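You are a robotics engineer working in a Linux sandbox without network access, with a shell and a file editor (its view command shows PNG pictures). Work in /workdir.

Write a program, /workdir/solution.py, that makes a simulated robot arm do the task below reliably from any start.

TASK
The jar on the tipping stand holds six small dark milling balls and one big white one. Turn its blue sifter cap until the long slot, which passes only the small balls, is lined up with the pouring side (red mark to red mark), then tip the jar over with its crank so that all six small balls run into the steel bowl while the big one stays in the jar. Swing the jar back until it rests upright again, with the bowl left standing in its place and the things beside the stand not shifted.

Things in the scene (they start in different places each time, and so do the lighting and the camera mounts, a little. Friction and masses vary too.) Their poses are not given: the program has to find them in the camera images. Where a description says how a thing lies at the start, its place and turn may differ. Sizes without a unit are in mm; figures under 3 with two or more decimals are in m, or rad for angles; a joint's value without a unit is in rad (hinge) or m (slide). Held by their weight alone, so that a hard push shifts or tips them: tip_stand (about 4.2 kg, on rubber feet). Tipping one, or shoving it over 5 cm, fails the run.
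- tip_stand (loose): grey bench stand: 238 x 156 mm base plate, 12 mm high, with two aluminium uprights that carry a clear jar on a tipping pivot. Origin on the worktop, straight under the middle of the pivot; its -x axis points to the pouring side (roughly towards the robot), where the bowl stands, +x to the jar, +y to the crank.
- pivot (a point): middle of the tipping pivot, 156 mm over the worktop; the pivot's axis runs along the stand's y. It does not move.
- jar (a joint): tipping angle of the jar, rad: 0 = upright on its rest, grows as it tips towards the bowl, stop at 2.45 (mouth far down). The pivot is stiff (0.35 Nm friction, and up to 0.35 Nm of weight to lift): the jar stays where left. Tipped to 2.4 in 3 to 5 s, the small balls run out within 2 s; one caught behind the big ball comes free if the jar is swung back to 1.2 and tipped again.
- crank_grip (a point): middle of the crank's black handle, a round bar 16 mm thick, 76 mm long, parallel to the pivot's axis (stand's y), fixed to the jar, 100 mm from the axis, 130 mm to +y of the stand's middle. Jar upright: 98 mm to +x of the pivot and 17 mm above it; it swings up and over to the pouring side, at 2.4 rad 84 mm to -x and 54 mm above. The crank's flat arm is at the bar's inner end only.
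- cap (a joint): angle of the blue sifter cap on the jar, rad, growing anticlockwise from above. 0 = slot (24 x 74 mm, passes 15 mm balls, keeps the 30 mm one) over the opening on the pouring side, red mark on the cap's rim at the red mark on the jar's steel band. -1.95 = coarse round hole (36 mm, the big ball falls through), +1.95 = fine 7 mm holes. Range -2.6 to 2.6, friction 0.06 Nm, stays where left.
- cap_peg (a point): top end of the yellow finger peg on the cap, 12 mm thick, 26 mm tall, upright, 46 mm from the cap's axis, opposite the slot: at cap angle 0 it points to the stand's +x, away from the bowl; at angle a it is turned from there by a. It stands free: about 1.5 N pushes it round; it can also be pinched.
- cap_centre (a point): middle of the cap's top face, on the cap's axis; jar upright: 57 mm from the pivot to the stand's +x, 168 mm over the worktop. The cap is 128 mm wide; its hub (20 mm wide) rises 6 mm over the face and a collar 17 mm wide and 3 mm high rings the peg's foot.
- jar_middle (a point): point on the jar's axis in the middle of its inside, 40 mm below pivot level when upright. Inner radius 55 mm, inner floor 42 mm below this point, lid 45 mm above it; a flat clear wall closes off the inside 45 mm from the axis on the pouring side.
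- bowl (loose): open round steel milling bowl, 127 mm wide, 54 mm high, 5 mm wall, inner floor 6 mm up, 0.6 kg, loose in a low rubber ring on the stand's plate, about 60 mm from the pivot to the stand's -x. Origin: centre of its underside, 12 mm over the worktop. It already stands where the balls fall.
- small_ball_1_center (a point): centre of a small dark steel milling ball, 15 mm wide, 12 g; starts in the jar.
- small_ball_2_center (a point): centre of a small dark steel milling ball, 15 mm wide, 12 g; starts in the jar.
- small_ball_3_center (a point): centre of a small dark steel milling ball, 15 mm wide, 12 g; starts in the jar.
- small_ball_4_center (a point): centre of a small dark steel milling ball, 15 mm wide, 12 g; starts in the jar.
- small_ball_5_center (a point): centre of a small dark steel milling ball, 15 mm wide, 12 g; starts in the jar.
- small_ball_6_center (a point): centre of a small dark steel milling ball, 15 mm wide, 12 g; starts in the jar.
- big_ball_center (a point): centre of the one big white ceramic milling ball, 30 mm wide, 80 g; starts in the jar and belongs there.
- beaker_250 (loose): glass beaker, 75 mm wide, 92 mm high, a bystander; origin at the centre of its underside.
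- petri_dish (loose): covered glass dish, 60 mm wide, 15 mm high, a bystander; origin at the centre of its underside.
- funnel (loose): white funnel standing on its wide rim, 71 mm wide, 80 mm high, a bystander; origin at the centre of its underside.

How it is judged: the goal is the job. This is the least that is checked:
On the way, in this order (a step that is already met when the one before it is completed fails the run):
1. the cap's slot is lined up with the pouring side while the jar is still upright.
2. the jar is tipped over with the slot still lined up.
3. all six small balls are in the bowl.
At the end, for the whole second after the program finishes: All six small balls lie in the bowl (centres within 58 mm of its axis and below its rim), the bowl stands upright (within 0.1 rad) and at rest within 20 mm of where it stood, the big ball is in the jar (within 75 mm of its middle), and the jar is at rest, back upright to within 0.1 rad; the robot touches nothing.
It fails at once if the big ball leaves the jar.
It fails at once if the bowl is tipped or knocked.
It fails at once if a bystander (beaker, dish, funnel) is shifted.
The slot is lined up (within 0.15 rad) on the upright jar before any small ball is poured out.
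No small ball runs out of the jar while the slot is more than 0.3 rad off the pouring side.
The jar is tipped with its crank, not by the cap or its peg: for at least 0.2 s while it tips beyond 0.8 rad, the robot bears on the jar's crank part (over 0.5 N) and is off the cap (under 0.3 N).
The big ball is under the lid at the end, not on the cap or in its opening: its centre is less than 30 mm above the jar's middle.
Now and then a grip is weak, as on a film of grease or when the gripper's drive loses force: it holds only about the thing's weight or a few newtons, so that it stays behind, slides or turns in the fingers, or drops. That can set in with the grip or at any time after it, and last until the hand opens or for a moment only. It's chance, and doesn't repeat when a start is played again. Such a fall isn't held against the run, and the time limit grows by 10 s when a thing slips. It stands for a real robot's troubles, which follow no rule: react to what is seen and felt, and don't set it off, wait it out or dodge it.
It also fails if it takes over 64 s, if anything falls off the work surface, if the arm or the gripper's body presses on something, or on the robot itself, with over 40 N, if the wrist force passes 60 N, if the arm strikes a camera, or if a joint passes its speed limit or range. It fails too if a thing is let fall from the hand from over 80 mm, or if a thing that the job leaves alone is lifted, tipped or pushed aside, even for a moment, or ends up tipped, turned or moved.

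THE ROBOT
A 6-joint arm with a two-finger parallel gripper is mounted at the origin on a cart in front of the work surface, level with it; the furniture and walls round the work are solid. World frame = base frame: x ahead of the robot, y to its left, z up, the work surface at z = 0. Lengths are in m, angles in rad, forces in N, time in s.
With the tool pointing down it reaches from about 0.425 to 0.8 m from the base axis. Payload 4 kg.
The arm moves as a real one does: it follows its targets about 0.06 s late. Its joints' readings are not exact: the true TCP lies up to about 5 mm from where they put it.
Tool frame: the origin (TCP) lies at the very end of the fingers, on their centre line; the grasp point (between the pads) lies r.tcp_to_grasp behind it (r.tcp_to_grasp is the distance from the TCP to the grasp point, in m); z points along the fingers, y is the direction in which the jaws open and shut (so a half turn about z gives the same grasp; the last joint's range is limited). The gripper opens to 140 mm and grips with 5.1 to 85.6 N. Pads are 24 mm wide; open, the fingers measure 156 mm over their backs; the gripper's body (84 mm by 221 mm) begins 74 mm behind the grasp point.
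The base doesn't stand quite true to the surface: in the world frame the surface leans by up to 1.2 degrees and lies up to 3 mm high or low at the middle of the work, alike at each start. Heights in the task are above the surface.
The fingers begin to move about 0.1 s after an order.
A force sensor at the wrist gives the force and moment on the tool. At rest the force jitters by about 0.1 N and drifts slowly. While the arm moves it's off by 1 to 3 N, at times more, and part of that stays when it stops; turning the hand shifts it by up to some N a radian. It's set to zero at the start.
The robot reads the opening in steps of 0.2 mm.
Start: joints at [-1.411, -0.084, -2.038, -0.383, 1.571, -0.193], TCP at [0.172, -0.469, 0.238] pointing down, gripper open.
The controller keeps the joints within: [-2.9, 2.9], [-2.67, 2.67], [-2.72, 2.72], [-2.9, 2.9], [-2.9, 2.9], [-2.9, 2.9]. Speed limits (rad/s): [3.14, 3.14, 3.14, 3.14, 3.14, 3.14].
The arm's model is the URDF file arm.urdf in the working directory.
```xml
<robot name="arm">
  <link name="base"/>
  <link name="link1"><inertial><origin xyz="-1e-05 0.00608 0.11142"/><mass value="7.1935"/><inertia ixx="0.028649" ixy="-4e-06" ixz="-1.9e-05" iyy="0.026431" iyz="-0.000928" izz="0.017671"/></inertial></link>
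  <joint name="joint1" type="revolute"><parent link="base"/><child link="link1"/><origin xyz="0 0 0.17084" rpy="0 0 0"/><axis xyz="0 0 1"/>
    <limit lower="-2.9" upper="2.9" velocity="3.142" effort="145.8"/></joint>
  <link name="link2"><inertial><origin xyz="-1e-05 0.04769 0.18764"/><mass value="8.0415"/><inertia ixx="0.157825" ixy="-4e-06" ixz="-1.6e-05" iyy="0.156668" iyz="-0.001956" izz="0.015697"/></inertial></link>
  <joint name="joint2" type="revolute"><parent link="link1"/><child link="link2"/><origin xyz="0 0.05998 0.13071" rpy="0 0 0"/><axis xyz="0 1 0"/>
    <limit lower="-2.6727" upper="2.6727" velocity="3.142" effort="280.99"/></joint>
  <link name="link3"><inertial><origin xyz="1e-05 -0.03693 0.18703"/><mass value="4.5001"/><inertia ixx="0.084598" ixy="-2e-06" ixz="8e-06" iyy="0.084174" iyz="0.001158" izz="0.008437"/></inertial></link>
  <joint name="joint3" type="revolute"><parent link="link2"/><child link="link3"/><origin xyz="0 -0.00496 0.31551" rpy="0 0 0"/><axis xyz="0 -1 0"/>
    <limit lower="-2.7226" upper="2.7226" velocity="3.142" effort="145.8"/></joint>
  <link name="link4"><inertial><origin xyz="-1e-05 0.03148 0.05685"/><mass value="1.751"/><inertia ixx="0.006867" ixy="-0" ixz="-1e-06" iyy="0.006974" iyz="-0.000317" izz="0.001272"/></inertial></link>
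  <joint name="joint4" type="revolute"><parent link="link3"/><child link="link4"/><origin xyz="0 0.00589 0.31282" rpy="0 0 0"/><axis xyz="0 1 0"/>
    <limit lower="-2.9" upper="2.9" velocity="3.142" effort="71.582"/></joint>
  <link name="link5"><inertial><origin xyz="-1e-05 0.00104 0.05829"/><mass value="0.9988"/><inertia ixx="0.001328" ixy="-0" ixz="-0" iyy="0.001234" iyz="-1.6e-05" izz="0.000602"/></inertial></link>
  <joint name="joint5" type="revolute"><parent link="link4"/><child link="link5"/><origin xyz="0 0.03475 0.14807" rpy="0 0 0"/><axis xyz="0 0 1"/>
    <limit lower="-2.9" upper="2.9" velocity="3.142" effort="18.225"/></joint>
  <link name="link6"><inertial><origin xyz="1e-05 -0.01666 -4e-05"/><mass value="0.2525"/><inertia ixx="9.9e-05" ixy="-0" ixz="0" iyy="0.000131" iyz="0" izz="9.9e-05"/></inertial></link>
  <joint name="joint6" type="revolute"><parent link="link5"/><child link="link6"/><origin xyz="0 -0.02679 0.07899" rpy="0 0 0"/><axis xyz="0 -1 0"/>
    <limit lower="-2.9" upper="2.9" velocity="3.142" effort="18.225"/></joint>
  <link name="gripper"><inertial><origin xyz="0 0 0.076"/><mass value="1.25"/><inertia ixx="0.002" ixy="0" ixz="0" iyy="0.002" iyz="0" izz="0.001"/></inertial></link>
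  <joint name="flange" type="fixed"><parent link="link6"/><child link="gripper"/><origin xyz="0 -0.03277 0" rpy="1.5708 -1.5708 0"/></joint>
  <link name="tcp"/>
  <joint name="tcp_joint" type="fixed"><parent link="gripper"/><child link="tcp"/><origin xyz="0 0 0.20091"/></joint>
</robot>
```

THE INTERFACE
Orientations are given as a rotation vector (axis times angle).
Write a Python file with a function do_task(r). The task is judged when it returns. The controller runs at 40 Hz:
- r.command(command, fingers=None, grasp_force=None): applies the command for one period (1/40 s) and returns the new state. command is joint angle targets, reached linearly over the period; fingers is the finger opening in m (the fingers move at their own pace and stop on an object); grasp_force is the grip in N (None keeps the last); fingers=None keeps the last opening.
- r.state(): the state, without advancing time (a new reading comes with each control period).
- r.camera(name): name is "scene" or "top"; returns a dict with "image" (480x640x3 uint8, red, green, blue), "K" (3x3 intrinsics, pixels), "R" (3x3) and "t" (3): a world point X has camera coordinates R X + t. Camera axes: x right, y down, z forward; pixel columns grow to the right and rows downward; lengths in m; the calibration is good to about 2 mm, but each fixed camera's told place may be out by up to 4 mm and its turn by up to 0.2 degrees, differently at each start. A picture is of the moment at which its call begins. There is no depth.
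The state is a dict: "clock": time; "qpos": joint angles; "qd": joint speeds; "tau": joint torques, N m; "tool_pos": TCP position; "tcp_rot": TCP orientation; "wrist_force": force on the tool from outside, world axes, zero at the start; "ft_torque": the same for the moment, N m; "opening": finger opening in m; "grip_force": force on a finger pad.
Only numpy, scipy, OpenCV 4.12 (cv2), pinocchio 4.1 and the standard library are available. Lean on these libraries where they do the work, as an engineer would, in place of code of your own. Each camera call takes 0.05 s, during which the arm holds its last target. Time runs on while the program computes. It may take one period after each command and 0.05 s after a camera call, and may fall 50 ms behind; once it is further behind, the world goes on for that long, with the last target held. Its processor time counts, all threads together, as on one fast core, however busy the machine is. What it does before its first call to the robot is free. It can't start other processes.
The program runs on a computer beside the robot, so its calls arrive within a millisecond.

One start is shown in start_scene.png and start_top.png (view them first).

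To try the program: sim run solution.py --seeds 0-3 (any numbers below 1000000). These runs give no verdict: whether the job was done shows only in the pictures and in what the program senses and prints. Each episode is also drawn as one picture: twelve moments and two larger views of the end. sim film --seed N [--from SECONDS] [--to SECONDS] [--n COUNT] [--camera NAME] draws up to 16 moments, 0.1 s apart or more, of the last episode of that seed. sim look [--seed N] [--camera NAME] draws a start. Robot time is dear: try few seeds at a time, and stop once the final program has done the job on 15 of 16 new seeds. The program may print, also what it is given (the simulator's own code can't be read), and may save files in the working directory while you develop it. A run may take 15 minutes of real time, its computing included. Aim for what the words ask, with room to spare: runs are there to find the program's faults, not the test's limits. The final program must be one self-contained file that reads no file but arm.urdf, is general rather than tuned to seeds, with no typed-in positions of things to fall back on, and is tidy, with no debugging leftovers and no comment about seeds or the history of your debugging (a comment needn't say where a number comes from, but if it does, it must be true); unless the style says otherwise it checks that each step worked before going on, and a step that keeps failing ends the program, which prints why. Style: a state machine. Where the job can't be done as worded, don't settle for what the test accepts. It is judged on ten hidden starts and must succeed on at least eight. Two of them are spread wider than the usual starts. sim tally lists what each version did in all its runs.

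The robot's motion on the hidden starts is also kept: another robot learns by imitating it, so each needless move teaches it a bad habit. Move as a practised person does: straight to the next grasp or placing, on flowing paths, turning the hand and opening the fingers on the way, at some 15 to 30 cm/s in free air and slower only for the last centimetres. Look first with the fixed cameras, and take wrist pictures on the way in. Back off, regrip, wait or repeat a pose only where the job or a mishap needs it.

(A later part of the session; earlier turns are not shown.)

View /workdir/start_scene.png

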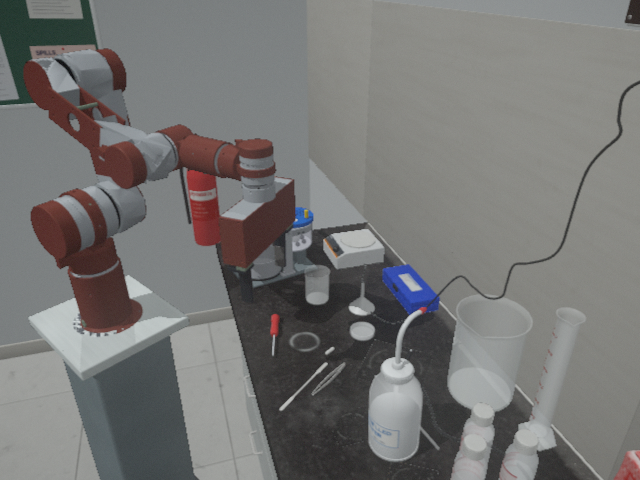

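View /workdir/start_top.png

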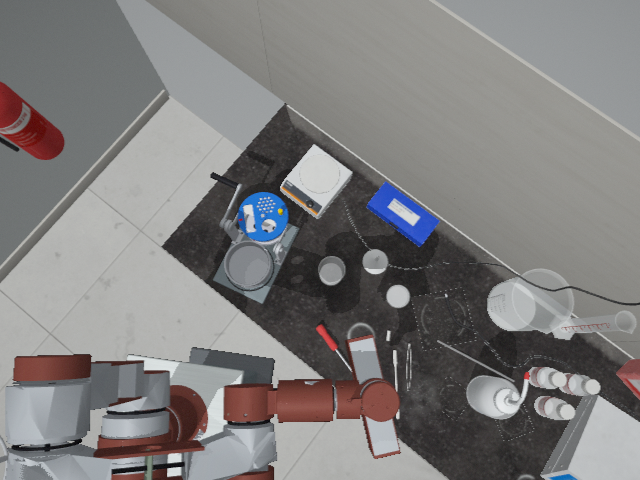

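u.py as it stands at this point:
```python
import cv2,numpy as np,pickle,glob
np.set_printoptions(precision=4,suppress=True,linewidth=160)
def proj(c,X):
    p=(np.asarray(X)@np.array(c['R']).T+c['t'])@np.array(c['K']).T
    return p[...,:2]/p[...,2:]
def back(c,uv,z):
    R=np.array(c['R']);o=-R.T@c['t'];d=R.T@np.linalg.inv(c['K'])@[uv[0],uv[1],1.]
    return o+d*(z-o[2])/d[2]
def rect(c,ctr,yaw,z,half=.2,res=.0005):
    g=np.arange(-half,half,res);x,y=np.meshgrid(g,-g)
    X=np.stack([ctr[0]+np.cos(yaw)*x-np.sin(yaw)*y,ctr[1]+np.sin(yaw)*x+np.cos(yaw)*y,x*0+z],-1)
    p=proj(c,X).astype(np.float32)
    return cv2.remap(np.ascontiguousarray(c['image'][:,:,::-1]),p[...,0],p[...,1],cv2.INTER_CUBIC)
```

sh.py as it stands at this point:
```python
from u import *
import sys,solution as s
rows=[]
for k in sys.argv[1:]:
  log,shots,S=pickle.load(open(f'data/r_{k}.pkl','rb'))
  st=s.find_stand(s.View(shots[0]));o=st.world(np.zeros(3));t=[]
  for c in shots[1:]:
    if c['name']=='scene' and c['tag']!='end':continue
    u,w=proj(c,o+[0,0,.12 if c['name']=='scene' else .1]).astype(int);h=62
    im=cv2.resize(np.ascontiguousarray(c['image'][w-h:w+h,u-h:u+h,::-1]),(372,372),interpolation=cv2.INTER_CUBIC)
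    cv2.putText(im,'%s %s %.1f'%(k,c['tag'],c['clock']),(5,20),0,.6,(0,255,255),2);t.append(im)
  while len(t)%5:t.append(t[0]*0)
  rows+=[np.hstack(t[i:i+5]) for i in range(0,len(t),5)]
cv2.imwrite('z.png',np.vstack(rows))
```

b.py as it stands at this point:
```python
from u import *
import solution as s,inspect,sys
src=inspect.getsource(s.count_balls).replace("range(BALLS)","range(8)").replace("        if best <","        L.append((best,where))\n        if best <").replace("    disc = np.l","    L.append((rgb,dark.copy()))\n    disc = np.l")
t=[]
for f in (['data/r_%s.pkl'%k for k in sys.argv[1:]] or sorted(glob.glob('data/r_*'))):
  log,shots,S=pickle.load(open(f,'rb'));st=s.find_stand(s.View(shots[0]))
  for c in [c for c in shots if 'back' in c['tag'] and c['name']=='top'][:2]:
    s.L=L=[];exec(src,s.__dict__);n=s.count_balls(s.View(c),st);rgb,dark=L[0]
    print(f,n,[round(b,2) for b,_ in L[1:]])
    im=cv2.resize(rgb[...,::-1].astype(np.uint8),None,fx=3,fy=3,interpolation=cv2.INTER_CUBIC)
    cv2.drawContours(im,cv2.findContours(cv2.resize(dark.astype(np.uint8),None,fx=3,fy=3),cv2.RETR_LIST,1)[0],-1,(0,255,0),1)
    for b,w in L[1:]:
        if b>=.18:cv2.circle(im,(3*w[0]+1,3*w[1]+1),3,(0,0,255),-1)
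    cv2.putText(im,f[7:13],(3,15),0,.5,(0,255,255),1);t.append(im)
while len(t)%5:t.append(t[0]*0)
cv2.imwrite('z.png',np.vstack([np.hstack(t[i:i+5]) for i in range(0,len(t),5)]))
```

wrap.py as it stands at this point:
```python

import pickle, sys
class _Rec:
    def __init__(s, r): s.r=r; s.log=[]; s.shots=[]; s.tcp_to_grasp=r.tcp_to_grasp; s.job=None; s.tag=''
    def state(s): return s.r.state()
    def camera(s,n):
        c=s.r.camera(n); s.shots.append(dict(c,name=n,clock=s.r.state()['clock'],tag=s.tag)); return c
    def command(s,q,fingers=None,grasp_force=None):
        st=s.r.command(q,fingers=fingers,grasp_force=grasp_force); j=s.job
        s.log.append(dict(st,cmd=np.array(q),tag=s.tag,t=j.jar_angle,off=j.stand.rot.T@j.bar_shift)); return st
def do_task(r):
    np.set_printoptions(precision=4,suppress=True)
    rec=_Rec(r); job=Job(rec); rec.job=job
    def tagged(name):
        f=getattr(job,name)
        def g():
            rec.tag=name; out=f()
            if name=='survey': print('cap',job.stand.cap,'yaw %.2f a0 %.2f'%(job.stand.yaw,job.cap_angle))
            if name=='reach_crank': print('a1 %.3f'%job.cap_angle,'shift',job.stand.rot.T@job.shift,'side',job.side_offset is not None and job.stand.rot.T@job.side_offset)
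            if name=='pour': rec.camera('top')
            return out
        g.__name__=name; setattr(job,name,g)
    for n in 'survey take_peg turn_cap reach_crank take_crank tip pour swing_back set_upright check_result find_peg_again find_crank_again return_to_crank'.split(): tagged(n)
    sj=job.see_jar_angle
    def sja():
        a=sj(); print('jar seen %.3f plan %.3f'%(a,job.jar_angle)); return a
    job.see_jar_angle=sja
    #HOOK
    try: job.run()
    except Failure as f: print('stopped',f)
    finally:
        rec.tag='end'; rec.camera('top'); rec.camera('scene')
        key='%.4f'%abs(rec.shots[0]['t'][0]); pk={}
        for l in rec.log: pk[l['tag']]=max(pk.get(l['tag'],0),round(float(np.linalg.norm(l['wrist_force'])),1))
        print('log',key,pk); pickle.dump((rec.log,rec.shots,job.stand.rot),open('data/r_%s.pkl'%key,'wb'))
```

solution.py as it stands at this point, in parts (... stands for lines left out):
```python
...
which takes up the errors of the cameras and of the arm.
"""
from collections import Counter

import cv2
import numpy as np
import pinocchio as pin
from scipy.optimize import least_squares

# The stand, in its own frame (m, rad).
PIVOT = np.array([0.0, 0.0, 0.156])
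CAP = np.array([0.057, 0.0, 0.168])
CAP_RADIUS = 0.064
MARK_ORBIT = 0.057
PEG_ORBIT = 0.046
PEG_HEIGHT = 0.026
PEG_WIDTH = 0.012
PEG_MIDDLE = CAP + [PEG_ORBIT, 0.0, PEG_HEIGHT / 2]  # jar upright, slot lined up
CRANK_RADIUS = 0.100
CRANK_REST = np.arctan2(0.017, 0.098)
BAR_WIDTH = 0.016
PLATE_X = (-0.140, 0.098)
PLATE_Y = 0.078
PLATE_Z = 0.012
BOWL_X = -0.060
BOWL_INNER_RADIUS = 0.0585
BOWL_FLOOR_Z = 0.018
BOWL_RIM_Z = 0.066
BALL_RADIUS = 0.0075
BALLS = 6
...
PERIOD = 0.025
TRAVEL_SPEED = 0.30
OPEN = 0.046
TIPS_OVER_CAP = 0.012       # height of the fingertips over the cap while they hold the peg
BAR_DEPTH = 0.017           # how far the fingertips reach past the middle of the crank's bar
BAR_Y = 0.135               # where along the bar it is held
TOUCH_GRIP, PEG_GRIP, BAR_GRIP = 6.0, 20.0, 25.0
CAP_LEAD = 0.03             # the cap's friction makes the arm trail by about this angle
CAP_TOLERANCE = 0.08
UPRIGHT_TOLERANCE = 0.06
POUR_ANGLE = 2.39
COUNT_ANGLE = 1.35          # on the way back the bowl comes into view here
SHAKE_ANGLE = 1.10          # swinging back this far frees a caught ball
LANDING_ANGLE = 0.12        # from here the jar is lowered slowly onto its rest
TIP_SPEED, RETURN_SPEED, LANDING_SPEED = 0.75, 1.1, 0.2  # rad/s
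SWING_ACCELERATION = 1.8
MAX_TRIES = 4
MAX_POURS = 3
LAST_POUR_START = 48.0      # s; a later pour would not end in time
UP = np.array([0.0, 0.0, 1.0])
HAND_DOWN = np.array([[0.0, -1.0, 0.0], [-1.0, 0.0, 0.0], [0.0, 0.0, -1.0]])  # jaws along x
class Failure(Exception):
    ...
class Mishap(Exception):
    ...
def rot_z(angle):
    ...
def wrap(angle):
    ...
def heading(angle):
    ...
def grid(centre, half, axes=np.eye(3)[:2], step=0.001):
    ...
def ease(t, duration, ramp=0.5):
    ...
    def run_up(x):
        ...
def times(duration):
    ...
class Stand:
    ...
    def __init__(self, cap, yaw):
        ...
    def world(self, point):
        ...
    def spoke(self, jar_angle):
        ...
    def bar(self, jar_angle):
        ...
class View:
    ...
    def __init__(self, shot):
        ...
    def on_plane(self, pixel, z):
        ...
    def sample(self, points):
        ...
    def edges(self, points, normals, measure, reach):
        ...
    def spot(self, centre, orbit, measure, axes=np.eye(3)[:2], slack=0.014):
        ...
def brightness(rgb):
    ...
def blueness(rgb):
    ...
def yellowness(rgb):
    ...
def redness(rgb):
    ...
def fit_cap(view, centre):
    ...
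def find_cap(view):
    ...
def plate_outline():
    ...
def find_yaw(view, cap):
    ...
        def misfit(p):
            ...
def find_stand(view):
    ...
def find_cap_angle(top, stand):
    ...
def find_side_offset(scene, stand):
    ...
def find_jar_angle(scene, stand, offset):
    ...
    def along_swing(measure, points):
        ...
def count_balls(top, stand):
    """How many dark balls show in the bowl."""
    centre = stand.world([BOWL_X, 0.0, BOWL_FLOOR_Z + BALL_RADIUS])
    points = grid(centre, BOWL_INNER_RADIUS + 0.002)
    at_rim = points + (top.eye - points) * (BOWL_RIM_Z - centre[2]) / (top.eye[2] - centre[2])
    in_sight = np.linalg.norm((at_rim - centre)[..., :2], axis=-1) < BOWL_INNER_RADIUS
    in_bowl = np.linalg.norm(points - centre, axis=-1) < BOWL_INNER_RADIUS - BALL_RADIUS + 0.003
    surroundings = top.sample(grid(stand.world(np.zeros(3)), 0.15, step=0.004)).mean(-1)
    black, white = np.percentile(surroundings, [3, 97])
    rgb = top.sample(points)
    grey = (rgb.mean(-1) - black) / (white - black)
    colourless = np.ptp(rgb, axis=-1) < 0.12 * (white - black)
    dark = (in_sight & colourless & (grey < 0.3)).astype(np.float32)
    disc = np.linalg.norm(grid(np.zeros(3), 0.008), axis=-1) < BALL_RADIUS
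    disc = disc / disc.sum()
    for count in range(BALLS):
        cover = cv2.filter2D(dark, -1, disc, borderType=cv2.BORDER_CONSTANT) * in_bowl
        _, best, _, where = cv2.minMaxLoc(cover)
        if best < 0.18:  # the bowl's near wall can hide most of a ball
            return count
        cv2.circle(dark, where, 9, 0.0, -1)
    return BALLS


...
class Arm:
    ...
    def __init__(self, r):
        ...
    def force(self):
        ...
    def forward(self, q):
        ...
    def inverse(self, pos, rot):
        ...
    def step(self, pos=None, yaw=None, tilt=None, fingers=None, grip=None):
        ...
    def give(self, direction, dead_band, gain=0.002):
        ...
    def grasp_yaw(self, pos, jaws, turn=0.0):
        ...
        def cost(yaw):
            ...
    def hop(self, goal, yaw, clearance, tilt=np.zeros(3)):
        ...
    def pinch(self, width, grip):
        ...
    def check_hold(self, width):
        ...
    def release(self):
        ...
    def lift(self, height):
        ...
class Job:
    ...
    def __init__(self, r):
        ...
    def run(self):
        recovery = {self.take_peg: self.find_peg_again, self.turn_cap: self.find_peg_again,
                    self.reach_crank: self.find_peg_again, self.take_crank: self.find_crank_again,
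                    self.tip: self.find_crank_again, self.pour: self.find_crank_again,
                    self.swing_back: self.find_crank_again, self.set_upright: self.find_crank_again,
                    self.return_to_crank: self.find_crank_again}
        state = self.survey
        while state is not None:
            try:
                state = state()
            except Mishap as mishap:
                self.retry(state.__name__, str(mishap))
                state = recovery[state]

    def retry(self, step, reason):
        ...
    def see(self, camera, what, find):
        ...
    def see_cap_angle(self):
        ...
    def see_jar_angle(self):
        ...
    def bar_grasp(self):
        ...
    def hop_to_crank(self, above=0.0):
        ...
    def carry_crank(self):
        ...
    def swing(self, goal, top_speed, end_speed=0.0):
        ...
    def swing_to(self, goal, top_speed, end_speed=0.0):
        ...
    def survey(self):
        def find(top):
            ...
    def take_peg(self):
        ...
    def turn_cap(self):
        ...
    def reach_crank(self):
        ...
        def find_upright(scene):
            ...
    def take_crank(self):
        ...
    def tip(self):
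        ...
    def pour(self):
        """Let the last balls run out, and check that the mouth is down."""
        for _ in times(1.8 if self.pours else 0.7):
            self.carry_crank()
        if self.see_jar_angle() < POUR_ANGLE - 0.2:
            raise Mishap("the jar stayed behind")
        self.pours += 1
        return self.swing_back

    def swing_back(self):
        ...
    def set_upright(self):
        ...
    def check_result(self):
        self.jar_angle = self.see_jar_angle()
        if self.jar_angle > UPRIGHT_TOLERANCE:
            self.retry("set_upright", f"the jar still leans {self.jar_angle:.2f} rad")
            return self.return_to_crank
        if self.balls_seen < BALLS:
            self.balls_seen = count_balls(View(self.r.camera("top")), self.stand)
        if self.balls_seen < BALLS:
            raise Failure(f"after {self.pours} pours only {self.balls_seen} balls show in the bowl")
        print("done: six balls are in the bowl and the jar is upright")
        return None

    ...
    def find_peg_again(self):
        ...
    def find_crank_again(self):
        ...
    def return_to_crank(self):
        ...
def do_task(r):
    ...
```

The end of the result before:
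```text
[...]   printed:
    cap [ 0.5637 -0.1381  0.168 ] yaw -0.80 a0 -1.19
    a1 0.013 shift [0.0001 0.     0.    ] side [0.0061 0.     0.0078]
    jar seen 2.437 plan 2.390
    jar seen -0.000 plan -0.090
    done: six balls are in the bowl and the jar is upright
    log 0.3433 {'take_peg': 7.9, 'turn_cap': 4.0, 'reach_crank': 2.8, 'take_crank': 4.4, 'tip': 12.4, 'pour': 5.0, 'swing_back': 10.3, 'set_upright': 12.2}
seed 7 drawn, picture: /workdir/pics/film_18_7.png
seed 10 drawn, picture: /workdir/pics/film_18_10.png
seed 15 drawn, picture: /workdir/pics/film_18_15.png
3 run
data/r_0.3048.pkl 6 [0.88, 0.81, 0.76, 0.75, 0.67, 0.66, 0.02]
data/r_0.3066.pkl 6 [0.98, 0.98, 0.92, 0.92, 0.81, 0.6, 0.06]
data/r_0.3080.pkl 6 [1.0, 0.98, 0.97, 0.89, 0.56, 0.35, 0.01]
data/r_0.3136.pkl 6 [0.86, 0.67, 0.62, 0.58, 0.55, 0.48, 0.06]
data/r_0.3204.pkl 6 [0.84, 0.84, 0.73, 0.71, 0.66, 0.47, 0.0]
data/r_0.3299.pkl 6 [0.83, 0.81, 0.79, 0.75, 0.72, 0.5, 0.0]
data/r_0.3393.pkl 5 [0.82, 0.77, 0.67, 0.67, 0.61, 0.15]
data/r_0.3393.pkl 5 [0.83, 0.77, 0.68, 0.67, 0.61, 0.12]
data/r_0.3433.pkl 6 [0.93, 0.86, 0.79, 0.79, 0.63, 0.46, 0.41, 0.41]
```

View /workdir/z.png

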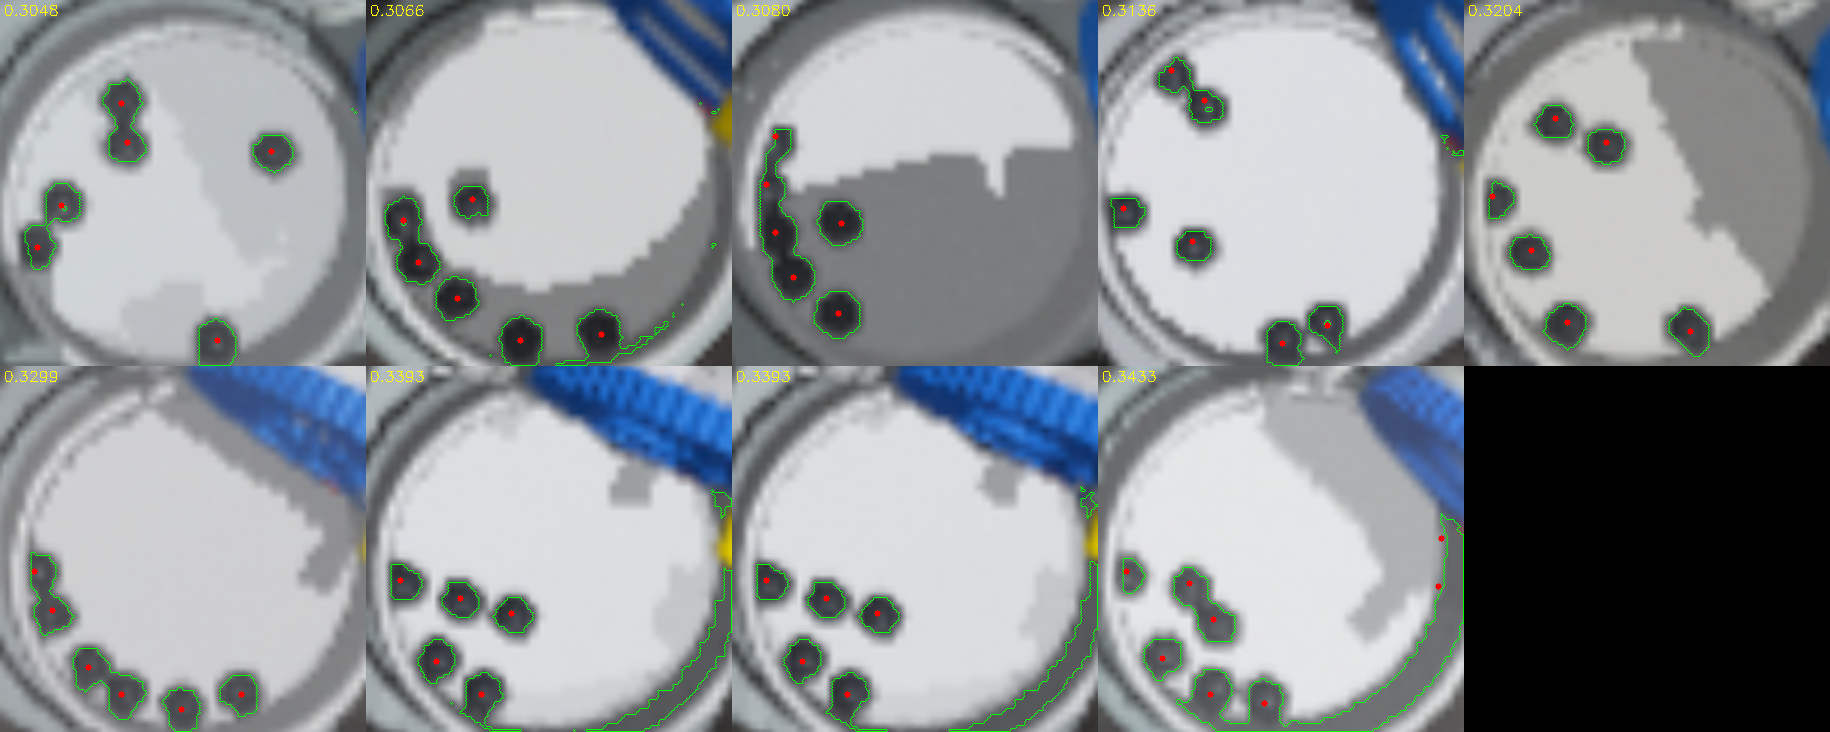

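```bash
cd /workdir; python3 - <<'E'
s=open('solution.py').read()
def rep(a,b):
    global s
    assert s.count(a)==1,a
    s=s.replace(a,b)
def between(a,b,new):
    global s
    i=s.index(a);j=s.index(b,i);s=s[:i]+new+s[j:]
between("    at_rim = points","    surroundings",'''
    def off_axis(z):
        """How far from the bowl's axis each point's line of sight passes at height z."""
        crossing = points + (top.eye - points) * (z - centre[2]) / (top.eye[2] - centre[2])
        return np.linalg.norm((crossing - centre)[..., :2], axis=-1)

    # The floor only: a shaded wall can be as dark as a ball.
    in_sight = ((off_axis(BOWL_RIM_Z) < BOWL_INNER_RADIUS)
                & (off_axis(BOWL_FLOOR_Z) < BOWL_INNER_RADIUS - 0.004))
    in_bowl = off_axis(centre[2]) < BOWL_INNER_RADIUS - BALL_RADIUS + 0.003
''')
rep('''        if self.balls_seen < BALLS:
            self.balls_seen = count_balls(View(self.r.camera("top")), self.stand)
''','')
open('solution.py','w').write(s)
E
python3 b.py; cat > m.py <<'E'
from u import *
import solution as s,time
cv2.setNumThreads(1)
log,shots,S=pickle.load(open('data/r_0.3299.pkl','rb'))
def T(n,f):
    t=time.process_time();o=f();print(n,round(time.process_time()-t,4));return o
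for i in range(2):
  st=T('stand',lambda:s.find_stand(s.View(shots[0])));T('ang',lambda:s.find_cap_angle(s.View(shots[0]),st))
  T('count',lambda:s.count_balls(s.View([c for c in shots if c['tag']=='swing_back'][0]),st))
print([(round(a['clock'],3),round(b['clock']-a['clock'],3),b['tag']) for a,b in zip(log,log[1:]) if b['clock']-a['clock']>.03],log[0]['clock'])
E
python3 m.py
```

View /workdir/z.png

```text
data/r_0.3048.pkl 6 [0.81, 0.76, 0.75, 0.67, 0.5, 0.31, 0.0]
data/r_0.3066.pkl 6 [0.82, 0.77, 0.67, 0.6, 0.57, 0.55, 0.0]
data/r_0.3080.pkl 6 [0.97, 0.89, 0.77, 0.69, 0.59, 0.38, 0.01]
data/r_0.3136.pkl 6 [0.62, 0.58, 0.56, 0.48, 0.41, 0.41, 0.0]
data/r_0.3204.pkl 6 [0.73, 0.71, 0.66, 0.49, 0.47, 0.33, 0.0]
data/r_0.3299.pkl 6 [0.75, 0.68, 0.5, 0.45, 0.43, 0.38, 0.0]
data/r_0.3393.pkl 5 [0.67, 0.67, 0.61, 0.48, 0.44, 0.0]
data/r_0.3393.pkl 5 [0.68, 0.67, 0.61, 0.49, 0.44, 0.0]
data/r_0.3433.pkl 6 [0.79, 0.63, 0.53, 0.49, 0.44, 0.41, 0.01]
stand 0.0395
ang 0.0126
count 0.0582
stand 0.0327
ang 0.0134
count 0.052
[(7.458, 0.125, 'take_crank'), (12.333, 0.125, 'swing_back'), (13.708, 0.075, 'set_upright')] 0.1333
```

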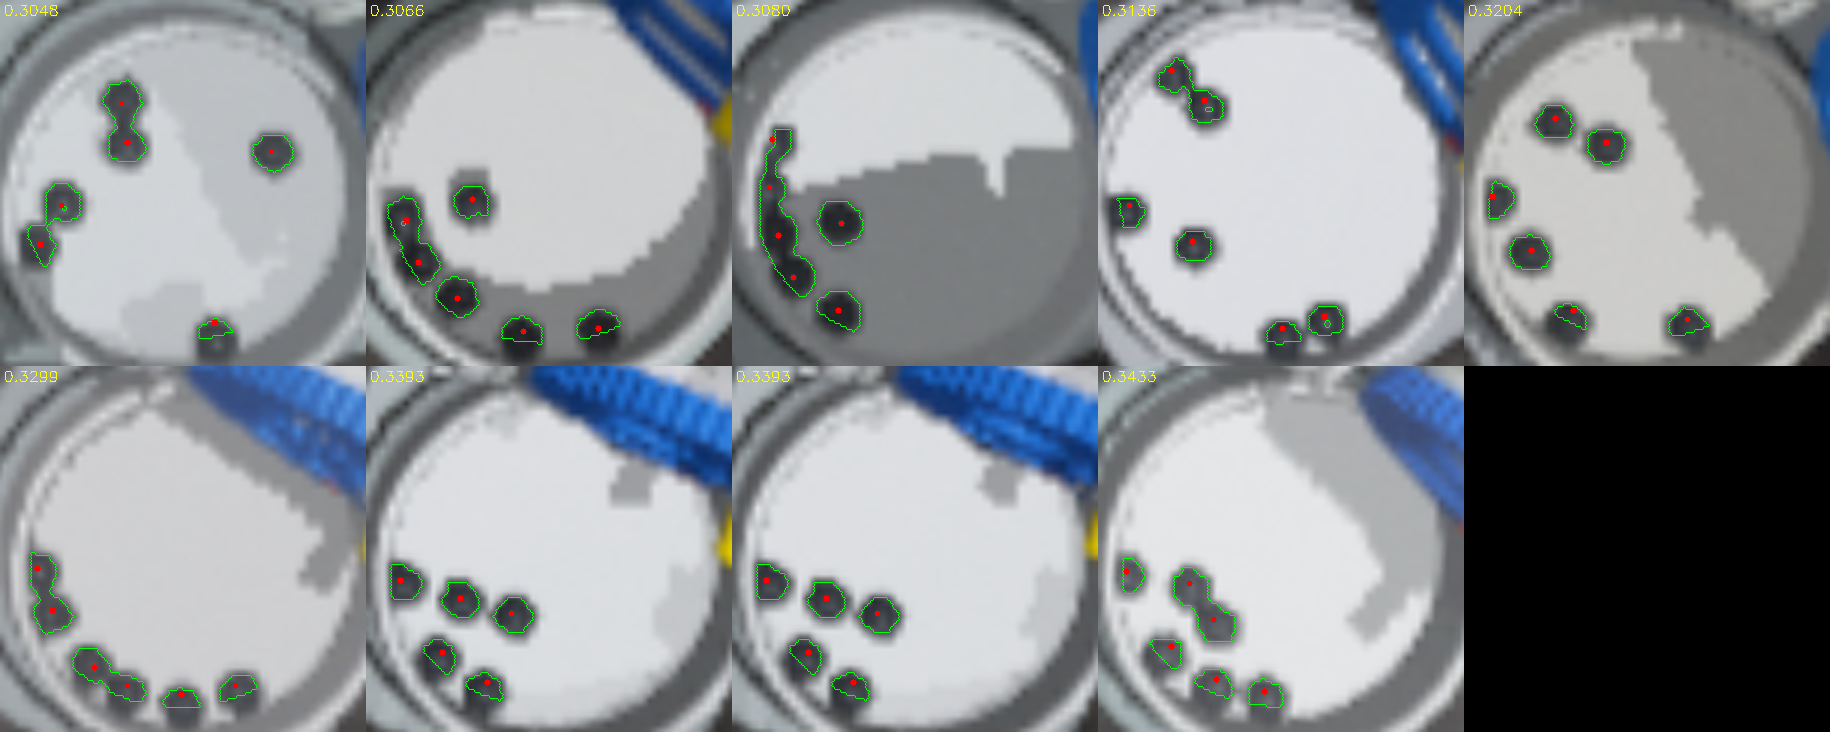

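```bash
cd /workdir; python3 - <<'E'
s=open('solution.py').read()
s=s.replace('''    disc = np.linalg.norm(grid(np.zeros(3), 0.008), axis=-1) < BALL_RADIUS
    disc = disc / disc.sum()
    for count in range(BALLS):
        cover = cv2.filter2D(dark, -1, disc, borderType=cv2.BORDER_CONSTANT) * in_bowl
''','''    disc = (np.linalg.norm(grid(np.zeros(3), 0.007), axis=-1) < BALL_RADIUS).astype(np.float32)
    for count in range(BALLS):
        cover = fftconvolve(dark, disc / disc.sum(), "same") * in_bowl
''').replace("import least_squares\n","import least_squares\nfrom scipy.signal import fftconvolve\n").replace("best < 0.18","best < 0.15")
open('solution.py','w').write(s)
E
python3 m.py; python3 b.py; python3 sh.py 0.3393; cp z.png z2.png
```

View /workdir/z2.png

```text
stand 0.0416
ang 0.011
count 0.0171
stand 0.0319
ang 0.0098
count 0.0172
[(7.458, 0.125, 'take_crank'), (12.333, 0.125, 'swing_back'), (13.708, 0.075, 'set_upright')] 0.1333
data/r_0.3048.pkl 6 [0.76, 0.75, 0.67, 0.5, 0.31, 0.0]
Traceback (most recent call last):
  File "/workdir/b.py", line 10, in <module>
    im=cv2.resize(rgb[...,::-1].astype(np.uint8),None,fx=3,fy=3,interpolation=cv2.INTER_CUBIC)
                  ~~~^^^^^^^^^^
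TypeError: 'float' object is not subscriptable
```

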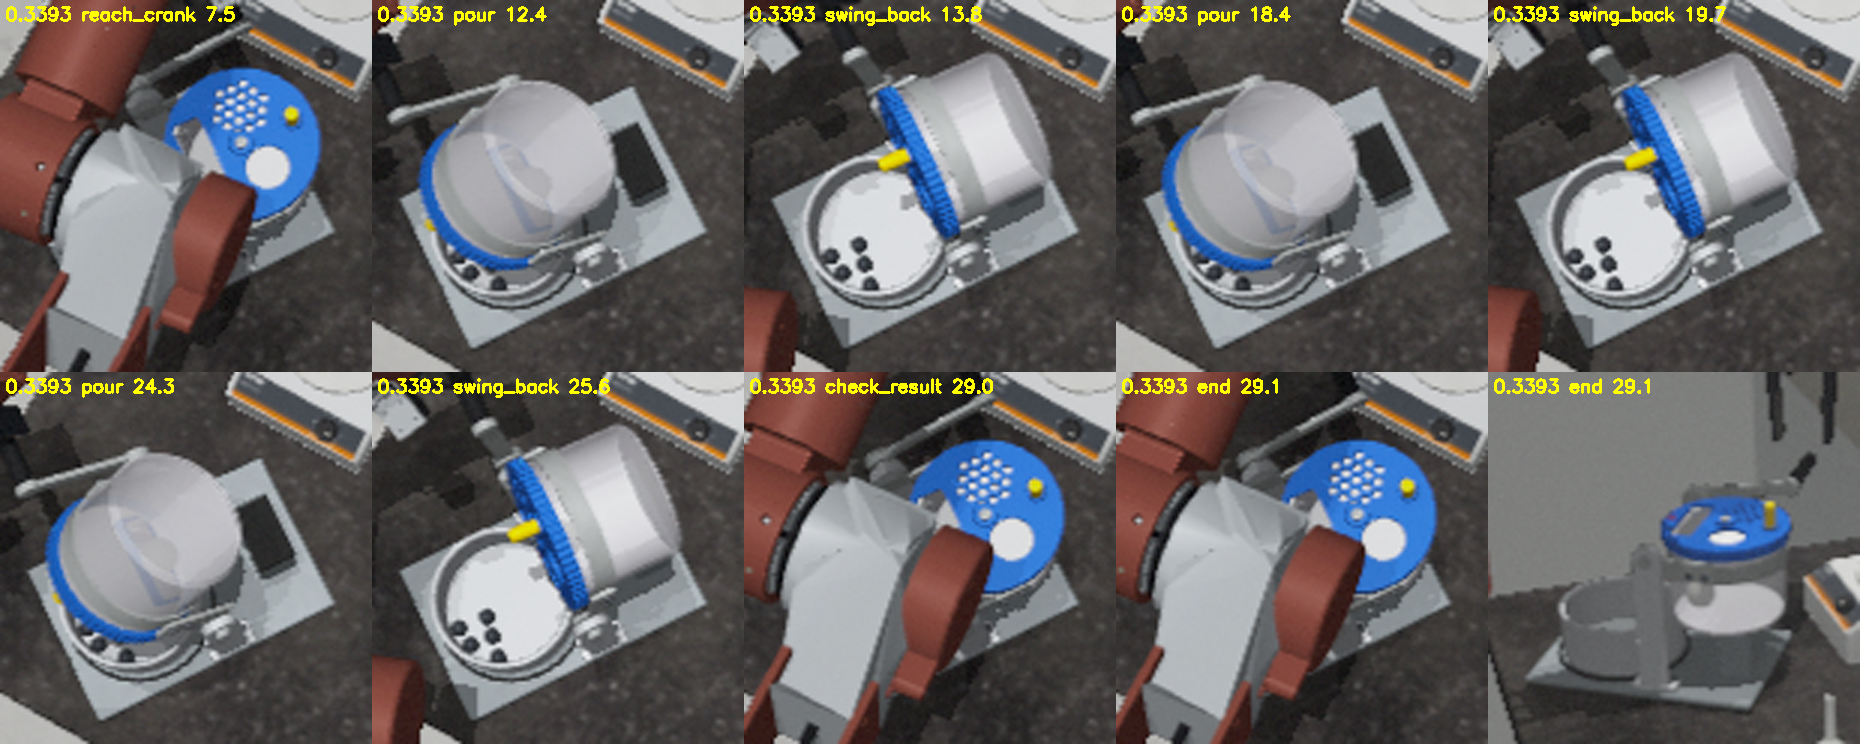

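```bash
cd /workdir; sed -i 's/"    disc = np.l"/"    disc = (np.l"/; s/n    disc = np.l"/n    disc = (np.l"/' b.py; sim film --seed 7 --from 13.5 --to 15 --n 4 --camera nope; python3 - <<'E'
from u import *
import solution as s
log,shots,S=pickle.load(open('data/r_0.3393.pkl','rb'));st=s.find_stand(s.View(shots[0]));t=[]
for c in shots[2:6]+shots[-1:]+shots[:1]:
    u,w=proj(c,st.world([-.02,0,.08])).astype(int);h=38
    t.append(cv2.resize(np.ascontiguousarray(c['image'][w-h:w+h,u-h:u+h,::-1]),(608,608),interpolation=cv2.INTER_CUBIC))
cv2.imwrite('z.png',np.vstack([np.hstack(t[:3]),np.hstack(t[3:])]))
E
```

View /workdir/z.png

```text
refused: cameras: scene, top
```

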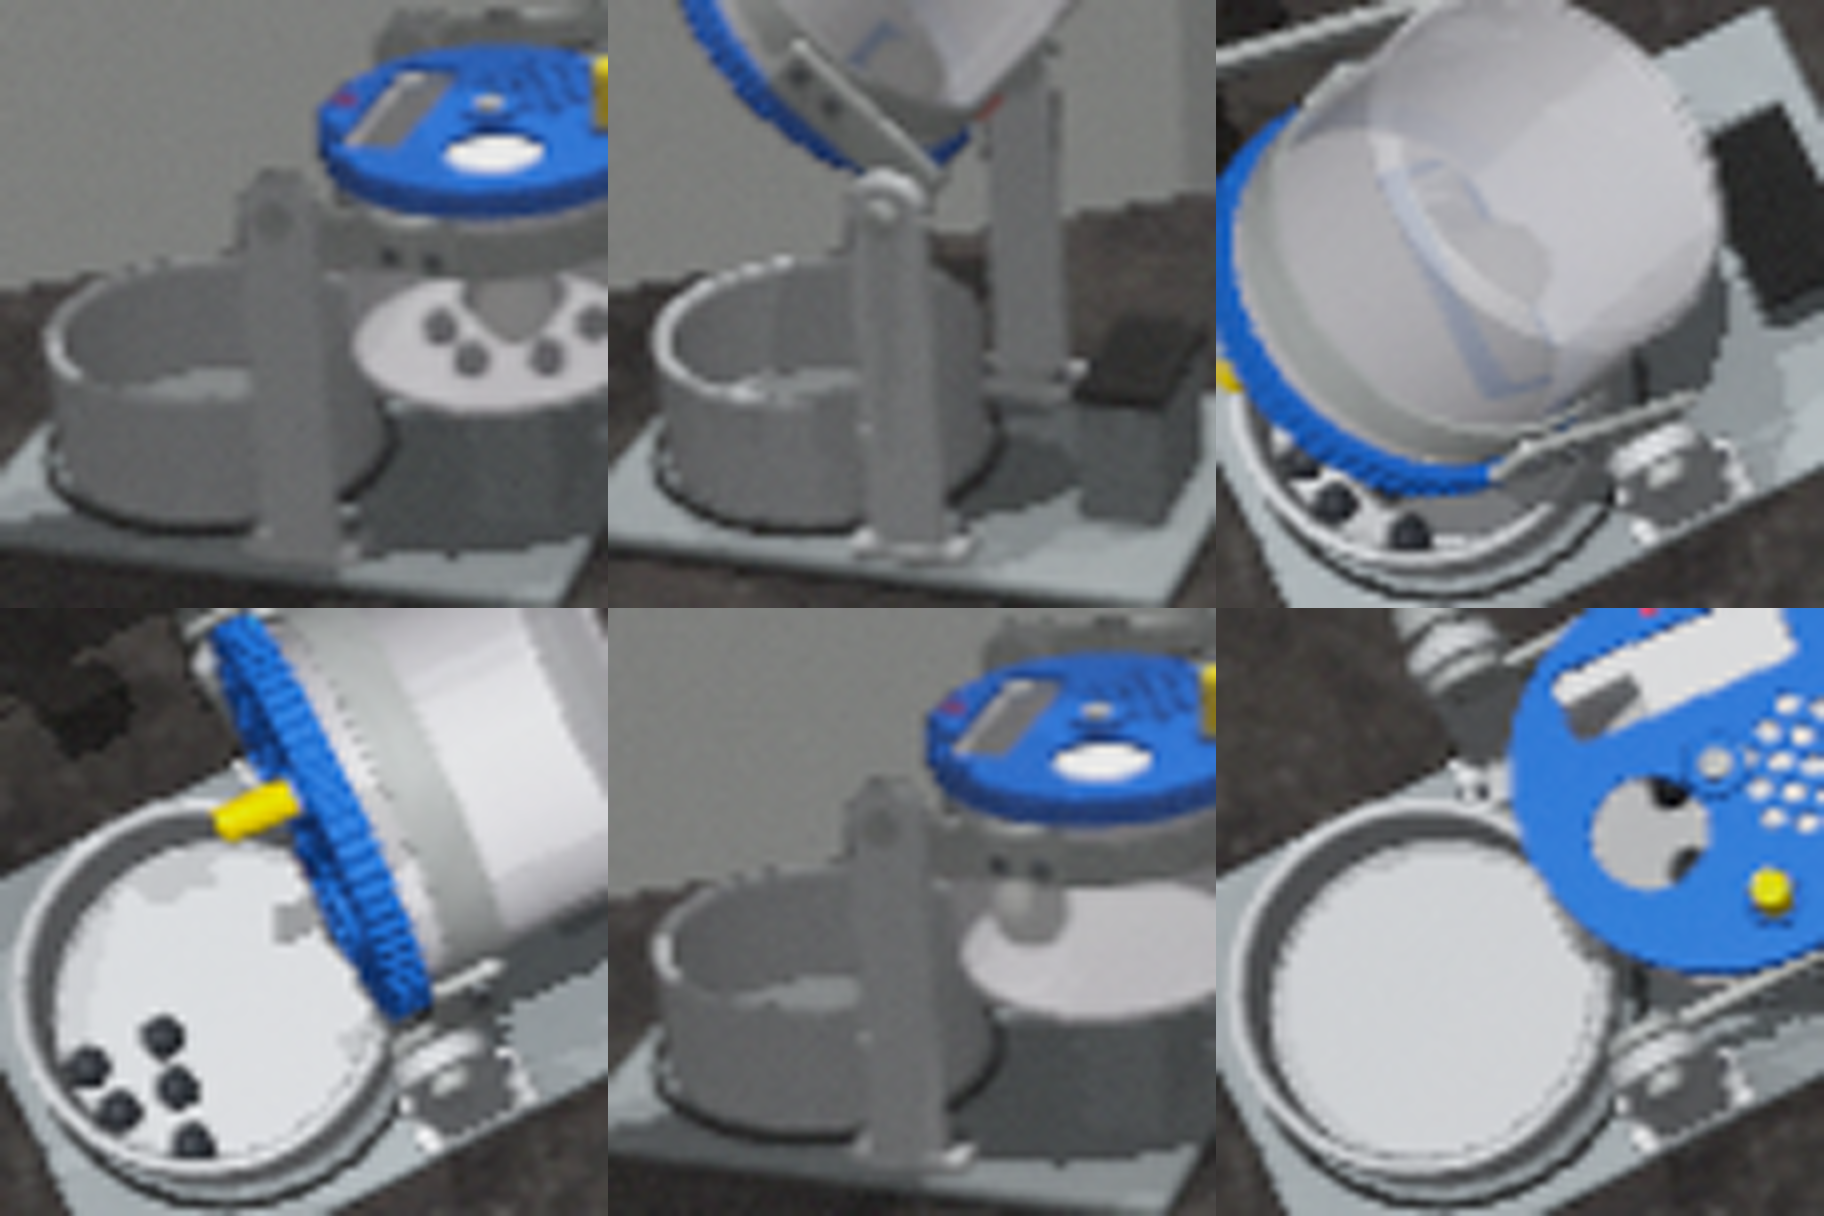

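```bash
cd /workdir; sim film --seed 7 --from 25.7 --to 26.5 --n 4 --camera top; sim film --seed 7 --from 9.5 --to 11.0 --n 16 --camera top;  python3 -c "
import cv2,glob,os
for f in sorted(glob.glob('pics/film*'),key=os.path.getmtime)[-2:]:print(f,cv2.imread(f).shape)"
```

```text
picture: /workdir/pics/part_0_7.png
picture: /workdir/pics/part_1_7.png
pics/film_18_10.png (1125, 1200, 3)
pics/film_18_15.png (1125, 1200, 3)
```

```bash
cd /workdir; python3 - <<'E'
import cv2,numpy as np
t=[]
for f,n in(('pics/part_0_7.png',4),('pics/part_1_7.png',16)):
    im=cv2.imread(f);print(im.shape)
    rows=1 if n==4 else 4
    cols=4
    if n==4 and im.shape[0]>im.shape[1]/2: rows=cols=2
    h,w=im.shape[0]//rows,im.shape[1]//cols
    for i in range(n):
        x=im[i//cols*h:(i//cols+1)*h,i%cols*w:(i%cols+1)*w];k=w/640
        t.append(cv2.resize(x[int(200*k):int(290*k),int(195*k):int(285*k)],(360,360),interpolation=cv2.INTER_CUBIC))
cv2.imwrite('z.png',np.vstack([np.hstack(t[i:i+4]) for i in range(0,20,4)]))
E
```

View /workdir/z.png

```text
(900, 1200, 3)
(900, 1200, 3)
```

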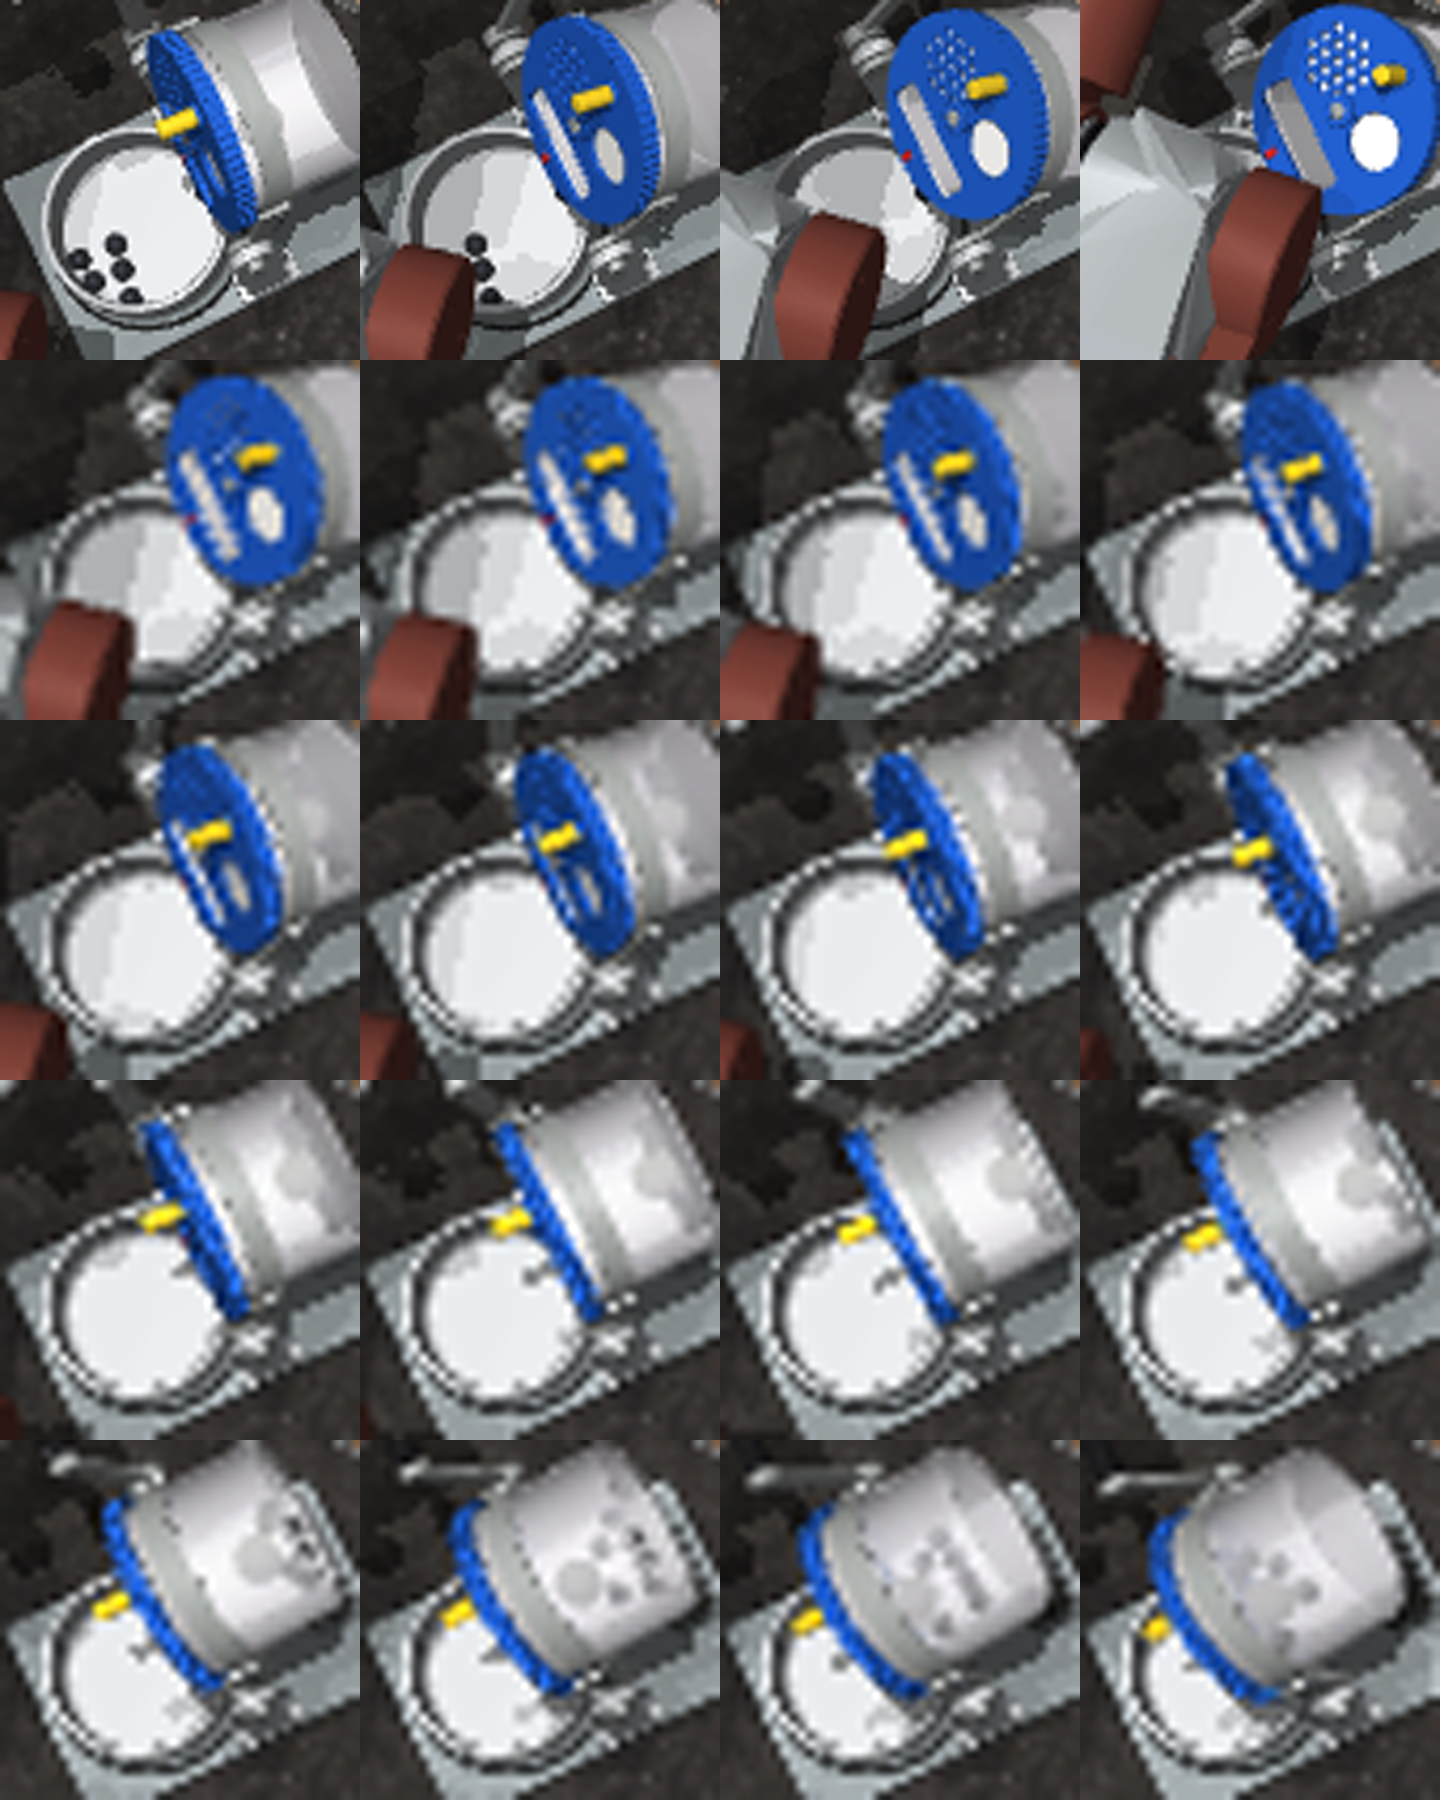

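```bash
cd /workdir; python3 - <<'E'
w=open('wrap.py').read()
w=w.replace("        rec.tag='end';","""        if AWAY:
            a=job.arm; q=a.q.copy(); rec.tag='away'
            for t in times(1.2): rec.command(q+ease(t,1.1)*np.array([.3,-.25,0,0,0,0]))
        rec.tag='end';""").replace("import pickle, sys","import pickle, sys\nAWAY=True")
open('wrap.py','w').write(w)
E
cat solution.py wrap.py > dev.py;  sim run dev.py --seeds 7; python3 sh.py 0.3393
```

View /workdir/z.png

```text
seed 7: ran (31.66 s, 0.11 s of it while the program computed)
  peaks (forces smoothed over 0.04 s; joint_speed as a share of its limit): {'wrist_N': 11.78, 'joint_speed': 0.33}
  printed:
    cap [ 0.5259 -0.2079  0.168 ] yaw -1.12 a0 -1.62
    a1 -0.020 shift [-0.0021  0.      0.    ] side [-0.0015 -0.      0.0057]
    jar seen 2.408 plan 2.390
    only 5 balls show in the bowl; tipping again
    jar seen 2.426 plan 2.390
    only 5 balls show in the bowl; tipping again
    jar seen 2.427 plan 2.390
    jar seen 0.000 plan -0.080
    stopped after 3 pours only 5 balls show in the bowl
    log 0.3393 {'take_peg': 12.5, 'turn_cap': 3.5, 'reach_crank': 3.0, 'take_crank': 1.7, 'tip': 13.6, 'pour': 6.2, 'swing_back': 10.7, 'set_upright': 12.5, 'away': 3.5}
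seed 7 drawn, picture: /workdir/pics/film_19_7.png
1 run
```

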